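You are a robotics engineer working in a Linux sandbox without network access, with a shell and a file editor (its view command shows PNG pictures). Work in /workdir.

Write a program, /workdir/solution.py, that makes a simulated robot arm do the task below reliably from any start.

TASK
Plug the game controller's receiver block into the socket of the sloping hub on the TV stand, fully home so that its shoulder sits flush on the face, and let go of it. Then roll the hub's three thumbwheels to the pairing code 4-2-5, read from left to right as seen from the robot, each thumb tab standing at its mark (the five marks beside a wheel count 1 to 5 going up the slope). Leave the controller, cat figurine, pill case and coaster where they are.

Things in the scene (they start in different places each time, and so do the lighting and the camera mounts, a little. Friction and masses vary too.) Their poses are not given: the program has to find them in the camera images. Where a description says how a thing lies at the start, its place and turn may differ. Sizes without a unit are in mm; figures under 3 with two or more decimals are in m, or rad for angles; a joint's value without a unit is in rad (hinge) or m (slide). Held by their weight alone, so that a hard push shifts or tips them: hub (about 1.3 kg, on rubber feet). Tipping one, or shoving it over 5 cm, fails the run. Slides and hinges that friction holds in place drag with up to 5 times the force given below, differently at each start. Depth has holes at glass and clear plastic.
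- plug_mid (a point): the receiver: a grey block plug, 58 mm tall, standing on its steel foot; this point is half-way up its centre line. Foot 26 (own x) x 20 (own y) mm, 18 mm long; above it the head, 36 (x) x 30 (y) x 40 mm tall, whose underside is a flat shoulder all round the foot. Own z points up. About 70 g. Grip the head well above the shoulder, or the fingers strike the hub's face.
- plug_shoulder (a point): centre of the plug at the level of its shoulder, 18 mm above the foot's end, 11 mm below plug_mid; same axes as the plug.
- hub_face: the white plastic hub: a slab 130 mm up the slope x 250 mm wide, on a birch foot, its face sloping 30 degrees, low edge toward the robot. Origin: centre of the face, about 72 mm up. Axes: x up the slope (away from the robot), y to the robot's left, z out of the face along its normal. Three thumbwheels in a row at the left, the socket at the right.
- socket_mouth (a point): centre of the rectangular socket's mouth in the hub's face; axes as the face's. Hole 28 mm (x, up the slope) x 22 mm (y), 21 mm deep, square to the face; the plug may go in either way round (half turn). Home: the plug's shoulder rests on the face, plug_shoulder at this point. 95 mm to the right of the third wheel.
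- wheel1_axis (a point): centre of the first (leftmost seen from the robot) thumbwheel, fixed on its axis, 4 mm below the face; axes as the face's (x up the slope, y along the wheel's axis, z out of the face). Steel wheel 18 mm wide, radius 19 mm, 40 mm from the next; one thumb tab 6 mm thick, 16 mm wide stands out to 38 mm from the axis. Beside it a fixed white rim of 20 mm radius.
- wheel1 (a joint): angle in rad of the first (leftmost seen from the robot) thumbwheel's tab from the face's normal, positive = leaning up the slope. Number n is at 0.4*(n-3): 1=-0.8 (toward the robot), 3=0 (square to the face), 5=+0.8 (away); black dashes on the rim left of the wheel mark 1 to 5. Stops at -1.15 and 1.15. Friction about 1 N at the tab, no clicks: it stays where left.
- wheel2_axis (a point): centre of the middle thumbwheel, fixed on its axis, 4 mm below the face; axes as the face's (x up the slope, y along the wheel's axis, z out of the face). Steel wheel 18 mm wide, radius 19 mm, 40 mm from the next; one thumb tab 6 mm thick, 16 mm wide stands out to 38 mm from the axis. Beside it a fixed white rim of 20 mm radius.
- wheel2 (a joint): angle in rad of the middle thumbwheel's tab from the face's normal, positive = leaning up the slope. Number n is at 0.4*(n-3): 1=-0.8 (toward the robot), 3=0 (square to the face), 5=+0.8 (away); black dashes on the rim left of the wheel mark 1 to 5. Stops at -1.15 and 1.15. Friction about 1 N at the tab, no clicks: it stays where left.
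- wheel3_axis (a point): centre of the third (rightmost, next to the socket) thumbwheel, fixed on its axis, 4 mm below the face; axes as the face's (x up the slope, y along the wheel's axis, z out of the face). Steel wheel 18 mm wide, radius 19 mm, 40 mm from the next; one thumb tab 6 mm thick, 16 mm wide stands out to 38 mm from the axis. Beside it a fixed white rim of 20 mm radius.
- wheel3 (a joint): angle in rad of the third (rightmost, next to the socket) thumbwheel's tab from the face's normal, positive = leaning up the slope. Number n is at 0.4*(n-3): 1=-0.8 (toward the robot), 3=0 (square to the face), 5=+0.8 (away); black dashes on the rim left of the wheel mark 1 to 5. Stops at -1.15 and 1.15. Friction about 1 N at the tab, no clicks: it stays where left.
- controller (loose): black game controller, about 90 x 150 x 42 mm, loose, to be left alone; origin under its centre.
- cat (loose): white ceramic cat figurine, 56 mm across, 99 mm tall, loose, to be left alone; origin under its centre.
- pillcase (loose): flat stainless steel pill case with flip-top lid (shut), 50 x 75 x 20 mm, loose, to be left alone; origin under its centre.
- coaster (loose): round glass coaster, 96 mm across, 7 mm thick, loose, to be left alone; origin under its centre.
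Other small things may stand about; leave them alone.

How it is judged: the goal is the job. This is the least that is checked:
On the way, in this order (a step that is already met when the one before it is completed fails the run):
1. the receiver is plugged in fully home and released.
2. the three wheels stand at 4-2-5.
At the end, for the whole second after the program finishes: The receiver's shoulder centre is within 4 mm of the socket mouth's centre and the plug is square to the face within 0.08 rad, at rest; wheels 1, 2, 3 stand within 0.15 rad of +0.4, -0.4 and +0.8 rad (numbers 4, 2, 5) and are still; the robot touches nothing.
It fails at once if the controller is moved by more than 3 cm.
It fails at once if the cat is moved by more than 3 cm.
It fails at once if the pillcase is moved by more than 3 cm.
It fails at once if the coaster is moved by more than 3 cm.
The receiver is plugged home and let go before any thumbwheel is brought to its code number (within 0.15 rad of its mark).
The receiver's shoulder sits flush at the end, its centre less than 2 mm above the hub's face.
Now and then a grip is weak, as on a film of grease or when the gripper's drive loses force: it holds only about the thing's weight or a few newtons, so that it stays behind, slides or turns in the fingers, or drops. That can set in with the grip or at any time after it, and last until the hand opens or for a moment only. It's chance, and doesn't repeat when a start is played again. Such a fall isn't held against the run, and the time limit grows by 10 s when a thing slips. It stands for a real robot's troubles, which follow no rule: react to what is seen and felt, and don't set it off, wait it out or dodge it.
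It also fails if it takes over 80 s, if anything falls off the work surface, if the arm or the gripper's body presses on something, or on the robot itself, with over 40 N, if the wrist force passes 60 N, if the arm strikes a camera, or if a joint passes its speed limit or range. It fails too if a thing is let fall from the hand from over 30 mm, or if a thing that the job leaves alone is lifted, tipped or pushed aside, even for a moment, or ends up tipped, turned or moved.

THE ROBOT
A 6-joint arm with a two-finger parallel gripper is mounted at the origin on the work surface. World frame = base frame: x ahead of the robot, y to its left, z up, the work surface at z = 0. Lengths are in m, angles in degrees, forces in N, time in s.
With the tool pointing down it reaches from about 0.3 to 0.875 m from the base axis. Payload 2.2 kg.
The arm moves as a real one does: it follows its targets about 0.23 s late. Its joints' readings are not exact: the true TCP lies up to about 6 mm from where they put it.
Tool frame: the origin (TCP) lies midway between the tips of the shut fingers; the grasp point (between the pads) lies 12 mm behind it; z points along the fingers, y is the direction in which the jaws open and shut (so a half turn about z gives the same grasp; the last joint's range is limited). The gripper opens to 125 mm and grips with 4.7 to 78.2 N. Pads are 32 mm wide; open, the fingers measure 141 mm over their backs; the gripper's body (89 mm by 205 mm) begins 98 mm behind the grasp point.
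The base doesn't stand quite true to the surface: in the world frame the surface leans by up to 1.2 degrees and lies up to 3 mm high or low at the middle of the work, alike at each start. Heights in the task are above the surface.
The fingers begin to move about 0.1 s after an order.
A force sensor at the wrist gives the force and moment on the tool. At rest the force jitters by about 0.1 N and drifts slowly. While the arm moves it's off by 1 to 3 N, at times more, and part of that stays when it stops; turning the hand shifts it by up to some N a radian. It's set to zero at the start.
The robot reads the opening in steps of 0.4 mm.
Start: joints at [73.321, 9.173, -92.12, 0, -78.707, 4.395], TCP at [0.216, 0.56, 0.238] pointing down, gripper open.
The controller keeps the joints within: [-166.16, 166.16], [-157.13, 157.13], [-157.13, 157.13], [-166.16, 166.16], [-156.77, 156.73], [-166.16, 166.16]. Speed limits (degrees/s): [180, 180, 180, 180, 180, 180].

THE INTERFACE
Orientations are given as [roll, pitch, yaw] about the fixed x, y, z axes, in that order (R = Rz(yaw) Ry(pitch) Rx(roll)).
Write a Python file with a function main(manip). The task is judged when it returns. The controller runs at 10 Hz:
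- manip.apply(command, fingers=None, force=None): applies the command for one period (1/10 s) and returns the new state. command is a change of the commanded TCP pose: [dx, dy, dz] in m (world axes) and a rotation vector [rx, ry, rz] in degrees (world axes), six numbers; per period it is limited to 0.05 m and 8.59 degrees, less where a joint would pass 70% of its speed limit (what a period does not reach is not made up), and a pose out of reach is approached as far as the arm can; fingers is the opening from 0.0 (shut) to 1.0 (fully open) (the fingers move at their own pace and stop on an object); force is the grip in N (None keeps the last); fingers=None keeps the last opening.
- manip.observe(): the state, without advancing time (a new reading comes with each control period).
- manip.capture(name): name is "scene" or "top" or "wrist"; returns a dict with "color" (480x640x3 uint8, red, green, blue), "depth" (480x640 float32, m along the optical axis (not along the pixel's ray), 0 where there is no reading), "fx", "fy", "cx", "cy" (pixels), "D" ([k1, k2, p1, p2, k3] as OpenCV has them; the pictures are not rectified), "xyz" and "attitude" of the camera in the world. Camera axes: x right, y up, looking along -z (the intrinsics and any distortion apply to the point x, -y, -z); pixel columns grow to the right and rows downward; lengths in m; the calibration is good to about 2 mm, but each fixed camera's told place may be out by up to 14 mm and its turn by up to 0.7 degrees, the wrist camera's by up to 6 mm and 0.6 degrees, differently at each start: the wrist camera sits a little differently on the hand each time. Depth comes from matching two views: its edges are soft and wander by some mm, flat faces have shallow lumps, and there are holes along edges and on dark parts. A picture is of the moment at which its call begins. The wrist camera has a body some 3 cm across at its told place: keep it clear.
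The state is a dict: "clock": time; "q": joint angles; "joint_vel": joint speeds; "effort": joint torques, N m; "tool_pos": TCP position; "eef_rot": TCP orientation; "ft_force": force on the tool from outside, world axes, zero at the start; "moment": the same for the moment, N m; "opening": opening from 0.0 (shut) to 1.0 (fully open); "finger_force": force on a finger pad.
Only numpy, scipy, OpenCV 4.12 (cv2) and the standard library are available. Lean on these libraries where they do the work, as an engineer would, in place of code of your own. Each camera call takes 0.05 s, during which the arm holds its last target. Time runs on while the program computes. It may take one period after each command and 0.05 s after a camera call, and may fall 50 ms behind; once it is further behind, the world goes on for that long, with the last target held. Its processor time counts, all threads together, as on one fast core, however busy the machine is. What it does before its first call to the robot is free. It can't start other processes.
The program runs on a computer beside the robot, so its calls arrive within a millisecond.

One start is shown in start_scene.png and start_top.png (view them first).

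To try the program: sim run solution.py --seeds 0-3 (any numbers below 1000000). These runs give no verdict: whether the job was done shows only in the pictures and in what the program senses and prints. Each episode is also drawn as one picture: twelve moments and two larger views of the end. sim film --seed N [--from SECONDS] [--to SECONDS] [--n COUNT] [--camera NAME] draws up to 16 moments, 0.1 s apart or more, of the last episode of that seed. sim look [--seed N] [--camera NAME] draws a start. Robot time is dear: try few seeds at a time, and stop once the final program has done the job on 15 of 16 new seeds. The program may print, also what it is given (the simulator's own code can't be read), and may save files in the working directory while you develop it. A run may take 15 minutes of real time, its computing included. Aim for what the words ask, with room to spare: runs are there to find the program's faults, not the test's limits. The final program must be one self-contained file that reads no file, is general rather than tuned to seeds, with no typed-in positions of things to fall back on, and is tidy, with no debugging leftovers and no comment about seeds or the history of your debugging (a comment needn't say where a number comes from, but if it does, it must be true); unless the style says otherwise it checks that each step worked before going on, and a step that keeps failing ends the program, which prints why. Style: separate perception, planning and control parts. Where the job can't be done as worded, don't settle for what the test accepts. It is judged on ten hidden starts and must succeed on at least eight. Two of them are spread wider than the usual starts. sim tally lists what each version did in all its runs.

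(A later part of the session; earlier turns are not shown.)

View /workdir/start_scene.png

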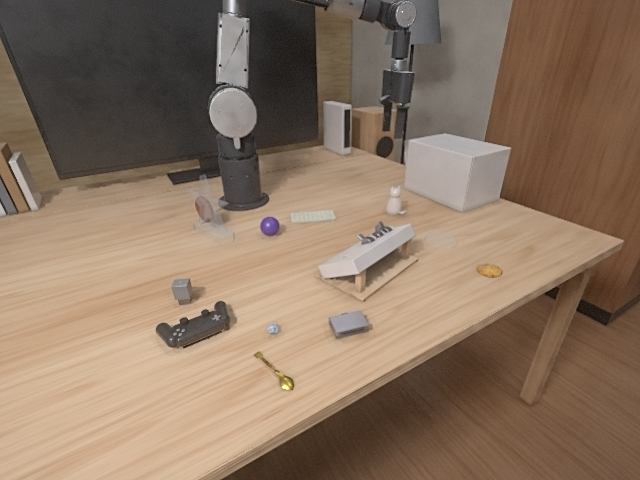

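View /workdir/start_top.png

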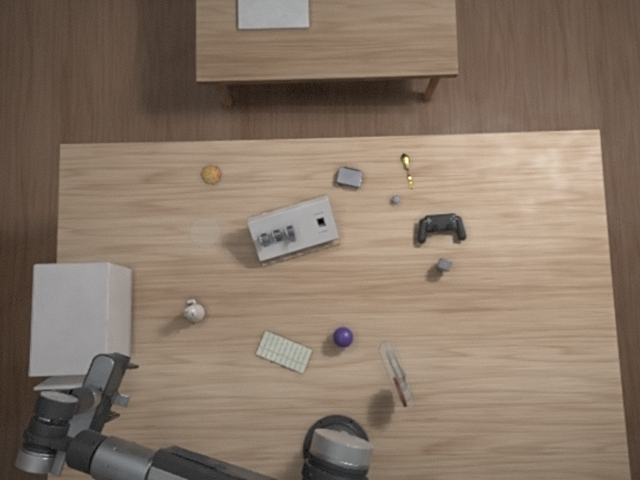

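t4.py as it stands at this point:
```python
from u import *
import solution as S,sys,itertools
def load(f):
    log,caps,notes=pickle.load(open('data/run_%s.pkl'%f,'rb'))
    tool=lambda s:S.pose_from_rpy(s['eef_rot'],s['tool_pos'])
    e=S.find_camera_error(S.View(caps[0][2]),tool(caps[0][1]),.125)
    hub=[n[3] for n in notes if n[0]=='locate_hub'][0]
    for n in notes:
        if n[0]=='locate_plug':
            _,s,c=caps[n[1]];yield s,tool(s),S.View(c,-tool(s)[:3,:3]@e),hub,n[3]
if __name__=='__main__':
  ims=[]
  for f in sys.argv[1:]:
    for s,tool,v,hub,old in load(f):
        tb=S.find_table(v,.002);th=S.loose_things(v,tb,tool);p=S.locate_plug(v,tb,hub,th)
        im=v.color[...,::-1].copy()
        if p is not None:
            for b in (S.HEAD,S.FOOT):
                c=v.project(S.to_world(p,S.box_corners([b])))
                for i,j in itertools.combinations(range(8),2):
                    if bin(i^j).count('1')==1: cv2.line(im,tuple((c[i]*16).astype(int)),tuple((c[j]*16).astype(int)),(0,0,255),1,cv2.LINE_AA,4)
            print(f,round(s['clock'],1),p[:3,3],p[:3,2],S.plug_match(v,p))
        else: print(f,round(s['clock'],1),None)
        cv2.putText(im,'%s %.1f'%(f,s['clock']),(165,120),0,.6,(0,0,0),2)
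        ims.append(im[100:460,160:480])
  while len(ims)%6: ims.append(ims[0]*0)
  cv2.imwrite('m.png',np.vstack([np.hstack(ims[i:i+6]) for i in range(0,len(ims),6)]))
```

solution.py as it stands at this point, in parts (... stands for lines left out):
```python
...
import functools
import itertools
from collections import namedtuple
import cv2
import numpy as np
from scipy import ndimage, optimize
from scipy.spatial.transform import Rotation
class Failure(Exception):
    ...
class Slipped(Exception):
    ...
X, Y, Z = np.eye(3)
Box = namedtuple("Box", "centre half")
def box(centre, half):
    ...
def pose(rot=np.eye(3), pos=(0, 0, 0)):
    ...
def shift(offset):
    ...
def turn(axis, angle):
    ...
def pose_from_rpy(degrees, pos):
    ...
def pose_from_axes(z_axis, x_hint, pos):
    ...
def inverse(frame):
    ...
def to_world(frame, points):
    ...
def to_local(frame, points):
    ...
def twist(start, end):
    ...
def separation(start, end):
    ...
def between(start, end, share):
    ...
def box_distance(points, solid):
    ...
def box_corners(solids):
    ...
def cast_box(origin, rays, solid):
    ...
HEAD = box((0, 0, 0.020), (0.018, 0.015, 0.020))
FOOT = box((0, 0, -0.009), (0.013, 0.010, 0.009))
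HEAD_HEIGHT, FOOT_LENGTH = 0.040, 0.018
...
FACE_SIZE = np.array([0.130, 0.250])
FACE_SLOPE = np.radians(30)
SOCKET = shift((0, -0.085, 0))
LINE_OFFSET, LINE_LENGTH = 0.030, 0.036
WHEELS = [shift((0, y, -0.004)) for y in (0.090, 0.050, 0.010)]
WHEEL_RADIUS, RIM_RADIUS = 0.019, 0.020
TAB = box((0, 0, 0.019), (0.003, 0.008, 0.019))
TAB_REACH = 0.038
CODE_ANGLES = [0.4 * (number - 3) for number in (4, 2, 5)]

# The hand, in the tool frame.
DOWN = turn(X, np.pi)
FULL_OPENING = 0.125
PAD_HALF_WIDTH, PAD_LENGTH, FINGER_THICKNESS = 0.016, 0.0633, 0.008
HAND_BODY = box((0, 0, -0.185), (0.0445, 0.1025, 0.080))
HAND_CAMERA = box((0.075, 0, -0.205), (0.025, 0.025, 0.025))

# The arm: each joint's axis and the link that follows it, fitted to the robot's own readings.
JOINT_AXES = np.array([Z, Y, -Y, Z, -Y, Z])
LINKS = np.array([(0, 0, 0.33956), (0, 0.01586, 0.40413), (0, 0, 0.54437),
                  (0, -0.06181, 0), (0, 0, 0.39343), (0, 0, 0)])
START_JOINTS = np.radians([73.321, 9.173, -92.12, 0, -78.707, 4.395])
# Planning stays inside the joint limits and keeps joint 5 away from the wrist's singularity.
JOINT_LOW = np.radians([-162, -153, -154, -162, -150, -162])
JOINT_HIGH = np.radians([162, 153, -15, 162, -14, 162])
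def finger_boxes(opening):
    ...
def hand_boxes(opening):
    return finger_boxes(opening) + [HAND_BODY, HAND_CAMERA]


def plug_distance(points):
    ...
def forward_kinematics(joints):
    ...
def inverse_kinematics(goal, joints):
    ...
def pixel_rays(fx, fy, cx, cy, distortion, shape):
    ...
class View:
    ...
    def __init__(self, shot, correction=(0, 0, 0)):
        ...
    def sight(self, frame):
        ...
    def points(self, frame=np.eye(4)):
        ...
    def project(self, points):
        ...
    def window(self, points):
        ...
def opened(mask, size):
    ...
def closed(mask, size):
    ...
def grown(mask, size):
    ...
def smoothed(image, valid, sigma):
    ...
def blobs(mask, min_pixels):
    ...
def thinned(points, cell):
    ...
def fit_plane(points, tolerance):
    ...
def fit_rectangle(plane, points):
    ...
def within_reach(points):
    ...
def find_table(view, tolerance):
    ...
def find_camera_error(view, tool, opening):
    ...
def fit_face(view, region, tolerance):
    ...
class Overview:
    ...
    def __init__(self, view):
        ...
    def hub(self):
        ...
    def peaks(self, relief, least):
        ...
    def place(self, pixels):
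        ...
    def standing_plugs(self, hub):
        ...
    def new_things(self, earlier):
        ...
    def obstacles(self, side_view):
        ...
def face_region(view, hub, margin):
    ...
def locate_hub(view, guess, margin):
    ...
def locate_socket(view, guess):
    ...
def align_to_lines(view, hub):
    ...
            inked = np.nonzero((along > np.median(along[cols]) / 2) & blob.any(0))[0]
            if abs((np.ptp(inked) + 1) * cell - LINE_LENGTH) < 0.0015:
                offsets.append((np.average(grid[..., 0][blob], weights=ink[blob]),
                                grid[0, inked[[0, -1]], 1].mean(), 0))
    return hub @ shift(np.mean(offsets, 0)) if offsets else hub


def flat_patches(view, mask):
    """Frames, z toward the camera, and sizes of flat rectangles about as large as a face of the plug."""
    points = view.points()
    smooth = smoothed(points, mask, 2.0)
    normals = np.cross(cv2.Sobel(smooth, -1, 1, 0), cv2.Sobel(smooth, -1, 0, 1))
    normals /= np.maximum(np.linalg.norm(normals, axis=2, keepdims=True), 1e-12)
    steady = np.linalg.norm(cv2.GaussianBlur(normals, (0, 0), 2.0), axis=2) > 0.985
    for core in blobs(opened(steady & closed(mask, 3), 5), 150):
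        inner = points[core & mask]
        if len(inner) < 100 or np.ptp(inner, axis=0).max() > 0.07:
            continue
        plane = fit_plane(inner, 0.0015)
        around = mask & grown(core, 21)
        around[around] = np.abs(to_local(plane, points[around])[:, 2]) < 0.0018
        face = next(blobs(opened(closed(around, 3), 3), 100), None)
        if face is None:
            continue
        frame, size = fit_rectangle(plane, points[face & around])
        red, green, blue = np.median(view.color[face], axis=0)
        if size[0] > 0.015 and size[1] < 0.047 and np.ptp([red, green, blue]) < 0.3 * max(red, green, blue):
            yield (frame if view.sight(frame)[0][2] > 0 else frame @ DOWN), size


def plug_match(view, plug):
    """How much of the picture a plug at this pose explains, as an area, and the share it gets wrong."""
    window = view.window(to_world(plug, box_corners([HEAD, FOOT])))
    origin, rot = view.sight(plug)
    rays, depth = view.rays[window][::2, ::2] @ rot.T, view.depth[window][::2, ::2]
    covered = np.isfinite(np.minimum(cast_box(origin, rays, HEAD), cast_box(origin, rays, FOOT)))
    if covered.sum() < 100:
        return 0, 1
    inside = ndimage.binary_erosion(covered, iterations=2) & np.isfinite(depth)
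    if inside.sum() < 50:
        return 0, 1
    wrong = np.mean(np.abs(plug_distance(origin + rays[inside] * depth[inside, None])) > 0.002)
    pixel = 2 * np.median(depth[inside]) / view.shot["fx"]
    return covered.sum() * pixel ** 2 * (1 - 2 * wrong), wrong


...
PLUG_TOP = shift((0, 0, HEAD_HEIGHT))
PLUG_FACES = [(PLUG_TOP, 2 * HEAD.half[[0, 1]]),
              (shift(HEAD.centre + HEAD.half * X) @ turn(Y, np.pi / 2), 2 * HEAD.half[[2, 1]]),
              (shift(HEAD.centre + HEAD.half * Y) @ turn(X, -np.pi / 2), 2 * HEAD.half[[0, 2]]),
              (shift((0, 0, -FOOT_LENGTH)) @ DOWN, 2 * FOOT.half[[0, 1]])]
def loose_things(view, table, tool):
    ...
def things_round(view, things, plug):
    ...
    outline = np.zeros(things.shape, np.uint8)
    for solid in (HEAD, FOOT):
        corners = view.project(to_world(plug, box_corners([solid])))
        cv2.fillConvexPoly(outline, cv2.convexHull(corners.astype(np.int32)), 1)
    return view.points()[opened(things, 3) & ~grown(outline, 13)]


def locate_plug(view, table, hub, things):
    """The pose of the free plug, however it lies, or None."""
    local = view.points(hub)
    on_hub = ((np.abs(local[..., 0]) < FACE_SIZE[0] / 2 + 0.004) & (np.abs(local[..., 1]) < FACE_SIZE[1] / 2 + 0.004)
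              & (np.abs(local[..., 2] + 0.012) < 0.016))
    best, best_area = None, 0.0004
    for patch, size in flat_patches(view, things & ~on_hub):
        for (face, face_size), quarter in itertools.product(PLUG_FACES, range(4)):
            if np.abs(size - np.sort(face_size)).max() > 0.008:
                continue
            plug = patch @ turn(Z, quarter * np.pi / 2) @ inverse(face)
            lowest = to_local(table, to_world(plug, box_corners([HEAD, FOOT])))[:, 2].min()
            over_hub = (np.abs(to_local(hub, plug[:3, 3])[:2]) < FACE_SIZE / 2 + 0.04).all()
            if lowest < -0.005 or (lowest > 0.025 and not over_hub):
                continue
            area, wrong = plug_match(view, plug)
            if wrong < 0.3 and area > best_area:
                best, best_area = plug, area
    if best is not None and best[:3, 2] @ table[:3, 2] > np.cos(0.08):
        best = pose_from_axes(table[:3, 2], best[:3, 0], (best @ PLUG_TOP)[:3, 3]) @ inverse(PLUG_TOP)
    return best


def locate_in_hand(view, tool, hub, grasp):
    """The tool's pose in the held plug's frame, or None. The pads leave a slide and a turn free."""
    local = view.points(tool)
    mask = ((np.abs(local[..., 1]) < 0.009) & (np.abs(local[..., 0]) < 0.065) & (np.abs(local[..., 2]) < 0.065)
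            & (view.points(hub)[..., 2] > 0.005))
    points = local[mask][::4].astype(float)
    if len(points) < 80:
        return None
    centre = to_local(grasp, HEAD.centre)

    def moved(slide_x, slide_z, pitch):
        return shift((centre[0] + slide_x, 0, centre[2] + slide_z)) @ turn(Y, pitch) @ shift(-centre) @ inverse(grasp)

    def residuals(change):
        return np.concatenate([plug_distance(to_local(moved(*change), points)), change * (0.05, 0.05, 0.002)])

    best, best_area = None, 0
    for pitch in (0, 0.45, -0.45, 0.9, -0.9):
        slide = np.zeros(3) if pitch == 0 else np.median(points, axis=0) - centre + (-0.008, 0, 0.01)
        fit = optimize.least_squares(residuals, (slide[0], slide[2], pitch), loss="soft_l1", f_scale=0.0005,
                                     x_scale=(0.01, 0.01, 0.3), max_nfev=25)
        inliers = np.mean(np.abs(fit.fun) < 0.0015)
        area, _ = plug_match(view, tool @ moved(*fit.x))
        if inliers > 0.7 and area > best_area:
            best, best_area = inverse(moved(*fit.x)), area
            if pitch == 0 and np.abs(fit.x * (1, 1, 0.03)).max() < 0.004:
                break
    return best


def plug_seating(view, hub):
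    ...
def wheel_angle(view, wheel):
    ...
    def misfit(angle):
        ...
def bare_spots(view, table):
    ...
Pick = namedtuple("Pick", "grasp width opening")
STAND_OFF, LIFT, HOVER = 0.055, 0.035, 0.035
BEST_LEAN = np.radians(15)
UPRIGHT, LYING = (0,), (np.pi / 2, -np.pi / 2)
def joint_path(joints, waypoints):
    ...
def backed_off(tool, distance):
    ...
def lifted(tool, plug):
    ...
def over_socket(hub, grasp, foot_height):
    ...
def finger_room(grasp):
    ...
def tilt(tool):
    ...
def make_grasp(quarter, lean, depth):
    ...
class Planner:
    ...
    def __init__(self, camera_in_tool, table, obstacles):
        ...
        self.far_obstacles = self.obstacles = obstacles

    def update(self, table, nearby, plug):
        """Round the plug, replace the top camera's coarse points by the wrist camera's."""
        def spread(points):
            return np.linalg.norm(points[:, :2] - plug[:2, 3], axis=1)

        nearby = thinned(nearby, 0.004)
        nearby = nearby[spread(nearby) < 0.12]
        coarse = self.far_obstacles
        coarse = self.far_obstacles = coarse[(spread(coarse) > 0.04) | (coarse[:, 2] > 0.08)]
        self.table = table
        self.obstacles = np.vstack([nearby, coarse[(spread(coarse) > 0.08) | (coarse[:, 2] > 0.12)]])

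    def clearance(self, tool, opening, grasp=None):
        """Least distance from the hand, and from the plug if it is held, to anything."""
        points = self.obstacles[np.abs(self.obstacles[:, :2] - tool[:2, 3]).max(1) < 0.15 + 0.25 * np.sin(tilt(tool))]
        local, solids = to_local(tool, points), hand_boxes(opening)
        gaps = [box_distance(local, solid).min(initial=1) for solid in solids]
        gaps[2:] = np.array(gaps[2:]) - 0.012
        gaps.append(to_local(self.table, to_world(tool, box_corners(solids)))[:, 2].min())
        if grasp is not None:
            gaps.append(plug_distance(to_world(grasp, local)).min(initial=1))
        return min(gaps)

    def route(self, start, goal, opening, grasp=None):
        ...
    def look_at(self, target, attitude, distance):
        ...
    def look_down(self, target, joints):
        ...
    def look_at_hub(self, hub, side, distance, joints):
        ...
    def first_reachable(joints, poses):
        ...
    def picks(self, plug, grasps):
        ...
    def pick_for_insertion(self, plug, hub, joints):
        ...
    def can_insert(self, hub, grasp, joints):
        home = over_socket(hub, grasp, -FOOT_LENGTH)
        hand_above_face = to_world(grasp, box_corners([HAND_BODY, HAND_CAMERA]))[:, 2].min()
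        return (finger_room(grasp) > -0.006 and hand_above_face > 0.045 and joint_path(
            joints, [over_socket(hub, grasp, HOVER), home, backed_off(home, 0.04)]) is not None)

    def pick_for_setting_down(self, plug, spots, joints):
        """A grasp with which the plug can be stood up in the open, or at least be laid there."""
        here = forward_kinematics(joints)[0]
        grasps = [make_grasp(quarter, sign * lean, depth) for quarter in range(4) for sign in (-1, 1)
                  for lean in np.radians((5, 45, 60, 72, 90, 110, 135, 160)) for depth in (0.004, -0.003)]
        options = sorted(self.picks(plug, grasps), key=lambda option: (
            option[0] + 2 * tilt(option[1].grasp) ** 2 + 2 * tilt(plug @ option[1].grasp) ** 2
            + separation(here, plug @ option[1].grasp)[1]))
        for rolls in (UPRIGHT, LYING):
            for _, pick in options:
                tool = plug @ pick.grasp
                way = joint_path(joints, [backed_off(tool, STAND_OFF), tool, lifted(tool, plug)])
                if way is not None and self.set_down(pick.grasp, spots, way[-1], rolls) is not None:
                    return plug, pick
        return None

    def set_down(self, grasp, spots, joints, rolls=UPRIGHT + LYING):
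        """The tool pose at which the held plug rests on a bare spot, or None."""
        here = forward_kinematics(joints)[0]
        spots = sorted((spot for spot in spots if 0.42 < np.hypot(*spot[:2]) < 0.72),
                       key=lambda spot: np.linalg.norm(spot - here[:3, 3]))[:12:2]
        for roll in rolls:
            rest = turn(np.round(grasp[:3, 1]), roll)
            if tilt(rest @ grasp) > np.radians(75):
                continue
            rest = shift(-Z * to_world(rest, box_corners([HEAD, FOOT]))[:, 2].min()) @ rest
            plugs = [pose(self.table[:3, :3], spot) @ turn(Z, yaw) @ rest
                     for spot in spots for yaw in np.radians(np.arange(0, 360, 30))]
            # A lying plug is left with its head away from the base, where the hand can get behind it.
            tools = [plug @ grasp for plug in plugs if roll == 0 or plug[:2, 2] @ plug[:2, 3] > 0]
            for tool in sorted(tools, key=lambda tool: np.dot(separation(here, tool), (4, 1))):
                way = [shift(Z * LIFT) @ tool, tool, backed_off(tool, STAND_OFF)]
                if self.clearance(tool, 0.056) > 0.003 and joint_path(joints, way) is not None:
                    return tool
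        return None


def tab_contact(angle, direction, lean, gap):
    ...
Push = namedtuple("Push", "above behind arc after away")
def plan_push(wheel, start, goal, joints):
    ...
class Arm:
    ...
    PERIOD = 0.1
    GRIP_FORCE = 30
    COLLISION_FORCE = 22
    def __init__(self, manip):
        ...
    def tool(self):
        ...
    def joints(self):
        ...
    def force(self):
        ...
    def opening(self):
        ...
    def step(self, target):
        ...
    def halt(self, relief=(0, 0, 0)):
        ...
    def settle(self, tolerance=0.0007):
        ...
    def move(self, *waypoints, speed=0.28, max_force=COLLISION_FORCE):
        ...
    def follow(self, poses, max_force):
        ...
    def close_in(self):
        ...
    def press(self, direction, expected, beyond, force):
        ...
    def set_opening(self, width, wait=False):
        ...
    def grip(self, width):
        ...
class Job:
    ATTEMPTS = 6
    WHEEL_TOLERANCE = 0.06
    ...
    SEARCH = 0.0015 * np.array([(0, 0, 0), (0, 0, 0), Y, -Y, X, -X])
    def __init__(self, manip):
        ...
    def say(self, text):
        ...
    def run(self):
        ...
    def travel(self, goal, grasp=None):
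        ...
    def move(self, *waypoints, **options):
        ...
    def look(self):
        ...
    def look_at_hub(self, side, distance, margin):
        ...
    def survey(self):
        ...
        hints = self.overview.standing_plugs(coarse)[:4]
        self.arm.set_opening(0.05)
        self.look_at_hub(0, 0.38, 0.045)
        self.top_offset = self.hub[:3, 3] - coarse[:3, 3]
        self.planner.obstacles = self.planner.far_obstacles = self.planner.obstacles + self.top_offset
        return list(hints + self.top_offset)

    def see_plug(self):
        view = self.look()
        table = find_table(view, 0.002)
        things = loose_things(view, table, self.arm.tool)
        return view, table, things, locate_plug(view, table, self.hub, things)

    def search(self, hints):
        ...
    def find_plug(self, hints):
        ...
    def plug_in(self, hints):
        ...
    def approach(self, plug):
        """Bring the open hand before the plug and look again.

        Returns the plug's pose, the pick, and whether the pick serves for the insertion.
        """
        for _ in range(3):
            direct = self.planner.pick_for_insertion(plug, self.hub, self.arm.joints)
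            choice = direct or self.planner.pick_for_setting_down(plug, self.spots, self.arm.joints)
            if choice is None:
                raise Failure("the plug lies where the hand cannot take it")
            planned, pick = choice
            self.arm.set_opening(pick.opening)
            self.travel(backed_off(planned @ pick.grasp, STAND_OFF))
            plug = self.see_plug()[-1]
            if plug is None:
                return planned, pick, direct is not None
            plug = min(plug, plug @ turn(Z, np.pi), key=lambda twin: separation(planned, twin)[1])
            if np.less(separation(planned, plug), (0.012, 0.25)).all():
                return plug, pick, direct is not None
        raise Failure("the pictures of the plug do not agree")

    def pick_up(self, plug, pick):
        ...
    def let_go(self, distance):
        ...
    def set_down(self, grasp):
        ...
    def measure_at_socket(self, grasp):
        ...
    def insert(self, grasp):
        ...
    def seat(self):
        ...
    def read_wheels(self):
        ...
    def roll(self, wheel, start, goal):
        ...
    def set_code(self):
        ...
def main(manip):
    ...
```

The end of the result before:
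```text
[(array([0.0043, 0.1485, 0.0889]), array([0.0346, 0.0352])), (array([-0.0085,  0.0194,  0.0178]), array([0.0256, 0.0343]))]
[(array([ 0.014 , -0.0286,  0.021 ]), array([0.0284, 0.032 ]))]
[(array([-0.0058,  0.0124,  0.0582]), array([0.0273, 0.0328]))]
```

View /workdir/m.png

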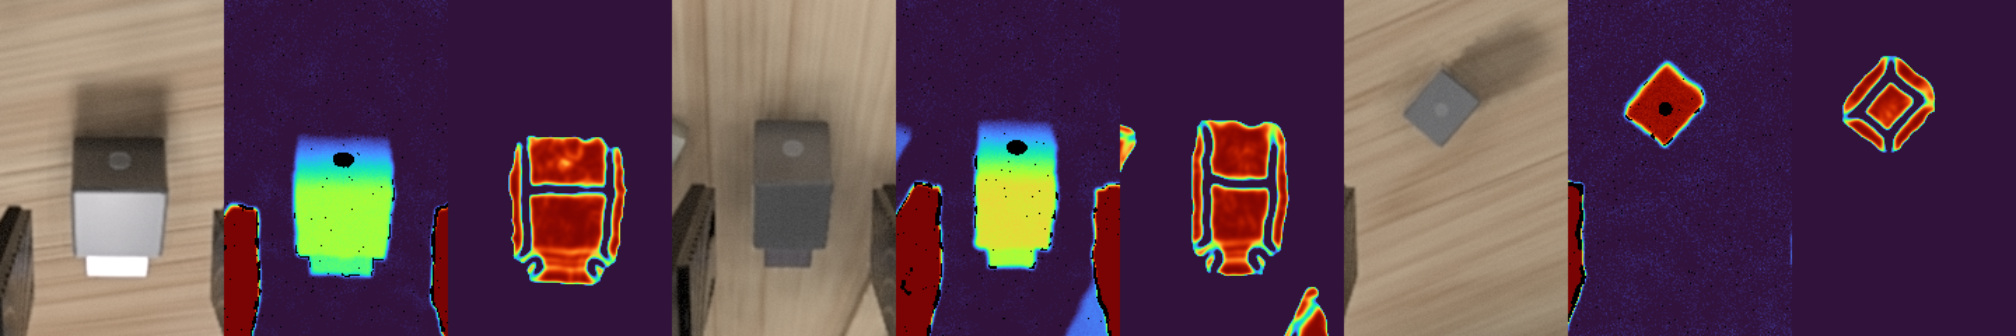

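```bash
cd /workdir; python3 -c "
from t4 import *
fr=S.fit_rectangle
def g(p,pts):
    r=fr(p,pts);print('  ',len(pts),p[:3,2],r[1]);return r
S.fit_rectangle=g
for f,i in(('B',3),('A',5)):
    s,tool,v,hub,old=list(load(f))[i]
    tb=S.find_table(v,.002);th=S.loose_things(v,tb,tool)
    print([(S.to_local(tb,p[:3,3]),sz) for p,sz in S.flat_patches(v,th)])
    print(v.points(tb)[230:345:4,320,2]*1000)
"
```

```text
   4452 [ 0.8615 -0.0697  0.503 ] [0.0346 0.0352]
   2924 [ 0.997  -0.0761  0.0142] [0.0254 0.0655]
   2219 [ 0.9786 -0.2053  0.0116] [0.0256 0.0343]
   1347 [-0.0975 -0.9952  0.0005] [0.0265 0.0613]
   1707 [0.1407 0.99   0.0058] [0.026 0.055]
[(array([0.0043, 0.1485, 0.0889]), array([0.0346, 0.0352])), (array([-0.0085,  0.0194,  0.0178]), array([0.0256, 0.0343]))]
[ 3.3046  7.5098 11.1644     nan     nan 19.446  22.1656 24.9059 26.9104 29.4566 30.5267 29.9468 30.961  29.6031 30.1839 30.185  31.1589 29.8387
 29.4415 29.9346 30.1315 25.2846 24.9505 24.3477  9.5481 -1.1101     nan  0.2145  0.0061]
   3832 [-0.5159  0.0505  0.8551] [0.0353 0.074 ]
   2050 [-0.0049  1.      0.0062] [0.0284 0.032 ]
   1261 [-0.0301 -0.0125  0.9995] [0.0306 0.0803]
   1388 [-0.027   0.01    0.9996] [0.0307 0.0392]
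   1017 [0.1673 0.9858 0.0117] [0.0257 0.0386]
   877 [-0.8763 -0.4555  0.1568] [0.0084 0.0193]
   1104 [-0.7679 -0.4886  0.4143] [0.0113 0.012 ]
[(array([ 0.014 , -0.0286,  0.021 ]), array([0.0284, 0.032 ]))]
[14.0721     nan     nan 23.5832 26.4986 29.2681 31.3241 35.2209 35.5533 34.5637 36.5428 35.0545 35.9472 35.9138 36.2448 35.9096 35.9724 35.3151
 36.2128 34.9675 30.6755 31.0833 29.3927  2.4923 -1.0475  0.2706 -0.2493 -0.1627 -0.2785]
```

```bash
cd /workdir; python3 - <<'E'
s=open('solution.py').read()
a=s.index('def flat_patches');b=s.index('        plane = fit_plane(inner, 0.0015)')
s=s[:a]+'''def surface(view, mask):
    """Masks of the pixels that lie on a true surface, not on a soft edge, and of the flat ones among them."""
    smooth = smoothed(view.rays * view.depth[..., None], mask, 2.0)
    normals = np.cross(cv2.Sobel(smooth, -1, 1, 0), cv2.Sobel(smooth, -1, 0, 1))
    normals /= np.maximum(np.linalg.norm(normals, axis=2, keepdims=True), 1e-12)
    facing = np.abs((normals * view.rays).sum(2)) > 0.35
    steady = np.linalg.norm(cv2.GaussianBlur(normals, (0, 0), 2.0), axis=2) > 0.985
    return mask & facing, opened(closed(mask, 3) & facing & steady, 5)


def flat_patches(view, mask, flat):
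    """Frames, z toward the camera, and sizes of flat, greyish rectangles about as large as a face of the plug."""
    points = view.points()
    for core in blobs(flat, 150):
        inner = points[core & mask]
        if len(inner) < 100 or np.ptp(inner, axis=0).max() > 0.09:
            continue
'''+s[b:]
s=s.replace("(1 - 2 * wrong), wrong","(1 - 3 * wrong), wrong")
a=s.index('def locate_plug');b=s.index('def locate_in_hand')
s=s[:a]+'''def refine_plug(points, plug):
    """Move the plug's pose a little so that the points near it lie on its surface."""
    local = to_local(plug, points)
    local = local[plug_distance(local) < 0.004]
    local = local[::len(local) // 300 + 1]

    def moved(change):
        return shift(HEAD.centre + change[:3]) @ turn(change[3:], 1) @ shift(-HEAD.centre)

    def residuals(change):
        return np.concatenate([plug_distance(to_local(moved(change), local)), change * np.repeat((1, 0.015), 3)])

    return plug @ moved(optimize.least_squares(residuals, np.zeros(6), loss="soft_l1", f_scale=0.001,
                                               x_scale=np.repeat((0.01, 0.3), 3), max_nfev=8).x)


def locate_plug(view, table, hub, things, expected=None):
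    """The pose of the free plug, however it lies, or None."""
    local = view.points(hub)
    things = things & ~((np.abs(local[..., :2]) < FACE_SIZE / 2 + 0.004).all(2) & (np.abs(local[..., 2] + 0.012) < 0.016))
    solid, flat = surface(view, things)

    def supported(plug):
        lowest = to_local(table, to_world(plug, box_corners([HEAD, FOOT])))[:, 2].min()
        over_hub = (np.abs(to_local(hub, plug[:3, 3])[:2]) < FACE_SIZE / 2 + 0.04).all()
        return lowest > -0.006 and (lowest < 0.025 or over_hub)

    guesses = [patch @ turn(Z, quarter * np.pi / 2) @ inverse(face)
               for patch, size in flat_patches(view, things, flat)
               for face, face_size in PLUG_FACES if np.abs(size - np.sort(face_size)).max() < 0.008
               for quarter in range(4 if face[2, 2] ** 2 < 0.5 else 2)]
    guesses = sorted(filter(supported, guesses), key=lambda plug: -plug_match(view, plug)[0])[:3]
    points = view.points()[solid].astype(float)
    best, best_area = None, 0.0005
    for guess in guesses + ([] if expected is None else [expected]):
        plug = refine_plug(points, guess)
        area, wrong = plug_match(view, plug)
        if wrong < 0.2 and area > best_area:
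            best, best_area = plug, area
    if best is not None and best[:3, 2] @ table[:3, 2] > np.cos(0.08):
        best = pose_from_axes(table[:3, 2], best[:3, 0], (best @ PLUG_TOP)[:3, 3]) @ inverse(PLUG_TOP)
    return best


'''+s[b:]
s=s.replace("def see_plug(self):","def see_plug(self, expected=None):").replace("locate_plug(view, table, self.hub, things)","locate_plug(view, table, self.hub, things, expected)").replace("self.see_plug()[-1]","self.see_plug(planned)[-1]")
s=s.replace("(5, 45, 60, 72, 90,","(5, 45, 57, 68, 90,").replace("np.radians(75):","np.radians(70):")
s=s.replace('''        nearby = thinned(nearby, 0.004)
        nearby = nearby[spread(nearby) < 0.12]
''','''        nearby = thinned(nearby, 0.005)
''').replace("Round the plug, replace the top camera's coarse points by the wrist camera's.","Add the wrist camera's points; round the plug they replace the top camera's coarse ones.")
s=s.replace("HAND_CAMERA = box((0.075, 0, -0.205), (0.025, 0.025, 0.025))\n","HAND_CAMERA = box((0.075, 0, -0.205), (0.025, 0.025, 0.025))\nHAND_WRIST = box((0, 0, -0.35), (0.06, 0.06, 0.09))\n")
s=s.replace("[HAND_BODY, HAND_CAMERA]\n\n","[HAND_BODY, HAND_CAMERA, HAND_WRIST]\n\n")
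a=s.index('        points = self.obstacles[np.abs');b=s.index('        if grasp is not None:\n            gaps')
s=s[:a]+'''        middle, spread = to_world(tool, (0, 0, -0.2))[:2], 0.15 + 0.25 * np.sin(tilt(tool))
        local = to_local(tool, self.obstacles[np.abs(self.obstacles[:, :2] - middle).max(1) < spread])
        # All but the fingers keep an extra margin, as they pass over things that are known only coarsely.
        gaps = [min(box_distance(local, solid).min(initial=1),
                    to_local(self.table, to_world(tool, box_corners([solid])))[:, 2].min()) - margin
                for solid, margin in zip(hand_boxes(opening), (0, 0, 0.015, 0.015, 0.015))]
'''+s[b:]
open('solution.py','w').write(s)
E
python3 - <<'E'
s=open('/workdir/t4.py').read()
s=s.replace("p=S.locate_plug(v,tb,hub,th)\n","import time;t0=time.time();p=S.locate_plug(v,tb,hub,th);dt=time.time()-t0\n").replace("p[:3,2],S.plug_match(v,p))","p[:3,2],p[:3,0],np.array(S.plug_match(v,p))*[1000,1],round(dt,2))")
open('/workdir/t4.py','w').write(s)
E
OPENBLAS_NUM_THREADS=1 python3 t4.py B A 0.3227 0.3382
```

View /workdir/m.png

```text
B 5.0 [ 0.481  -0.3052  0.0102] [-0.0069 -0.0127  0.9999] [-0.5815  0.8135  0.0063] [1.1584 0.0251] 0.2
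B 6.8 [ 0.4804 -0.3051  0.0106] [-0.0089 -0.0144  0.9999] [ 0.5691 -0.8222 -0.0067] [1.5113 0.0026] 0.29
B 12.2 [ 0.5398 -0.1804  0.0097] [ 0.9706 -0.2407 -0.0022] [0.2407 0.9704 0.018 ] [2.1082 0.0154] 0.23
B 14.3 [ 0.5407 -0.1806  0.0106] [ 0.9763 -0.216   0.0117] [0.2158 0.9763 0.0146] [1.8223 0.0023] 0.26
B 26.6 [ 0.5032 -0.2449  0.0112] [-0.0071 -0.0122  0.9999] [-0.4843  0.8749  0.0073] [1.1462 0.0274] 0.23
B 28.4 [ 0.5036 -0.2444  0.0116] [-0.0094 -0.0142  0.9999] [-0.5181  0.8553  0.0073] [1.5073 0.0018] 0.26
A 5.1 [ 0.3026 -0.3075  0.007 ] [-0.0091 -0.009   0.9999] [-0.4488  0.8936  0.0039] [1.1969 0.0142] 0.19
A 6.7 [ 0.3015 -0.3053  0.0073] [-0.0061 -0.0099  0.9999] [-0.4149  0.9098  0.0065] [1.461  0.0084] 0.23
A 14.1 [ 0.3876 -0.0274  0.0118] [-0.8926  0.4509 -0.0063] [-0.0053  0.0036  1.    ] [1.8656 0.0045] 0.23
A 16.4 [ 0.3897 -0.0269  0.0119] [-0.8836  0.4682 -0.0096] [-0.0128 -0.0035  0.9999] [1.5009 0.0113] 0.25
A 26.2 [0.3936 0.169  0.0141] [-0.0365  0.9993 -0.0008] [-0.0162  0.0002  0.9999] [1.6734 0.0171] 0.22
A 29.1 [0.394  0.1689 0.0156] [-0.0092  0.9999  0.0042] [-0.0166 -0.0043  0.9999] [1.6217 0.0009] 0.23
A 30.0 [0.3949 0.1689 0.0153] [-0.0092  0.9998  0.016 ] [-0.02   -0.0162  0.9997] [1.6176 0.    ] 0.24
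A 34.9 [0.3949 0.1696 0.0141] [-0.1001  0.995   0.004 ] [ 0.0031 -0.0037  1.    ] [1.5589 0.0331] 0.27
A 37.5 [0.3936 0.1689 0.0153] [0.0015 0.9999 0.0163] [-0.0301 -0.0162  0.9994] [1.5905 0.0068] 0.26
A 38.3 [0.3932 0.1687 0.0155] [-0.0017  1.      0.0094] [-0.026  -0.0095  0.9996] [1.543  0.0198] 0.3
A 43.3 [0.3937 0.1685 0.0143] [-0.0357  0.9994 -0.0013] [-0.0084  0.001   1.    ] [1.6638 0.0171] 0.27
A 45.8 [0.3945 0.1687 0.0154] [0.0076 0.9999 0.0142] [-0.0281 -0.014   0.9995] [1.6208 0.0025] 0.27
A 46.7 [0.3946 0.1686 0.0156] [0.0049 0.9999 0.0089] [-0.0266 -0.0088  0.9996] [1.6275 0.    ] 0.32
A 51.6 [0.3946 0.1694 0.014 ] [-0.0233  0.9997  0.0049] [ 0.009  -0.0047  0.9999] [1.5744 0.0284] 0.26
A 54.0 [0.3952 0.1686 0.0153] [0.0033 0.9999 0.0162] [-0.0009 -0.0162  0.9999] [1.5907 0.0072] 0.29
0.3227 5.3 [ 0.5021 -0.3646  0.0085] [-0.0063 -0.012   0.9999] [-0.6768  0.7362  0.0046] [1.1258 0.0297] 0.14
0.3227 7.0 [ 0.5018 -0.3643  0.0094] [-0.0082 -0.014   0.9999] [-0.614   0.7893  0.006 ] [1.4836 0.0038] 0.2
0.3382 4.7 [ 0.5265 -0.1964  0.0117] [-0.0093 -0.0033  1.    ] [-0.8433 -0.5374 -0.0096] [1.0981 0.0408] 0.16
0.3382 6.5 [ 0.5257 -0.1949  0.0122] [-0.014  -0.0039  0.9999] [0.8578 0.5138 0.014 ] [1.362 0.001] 0.2
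```

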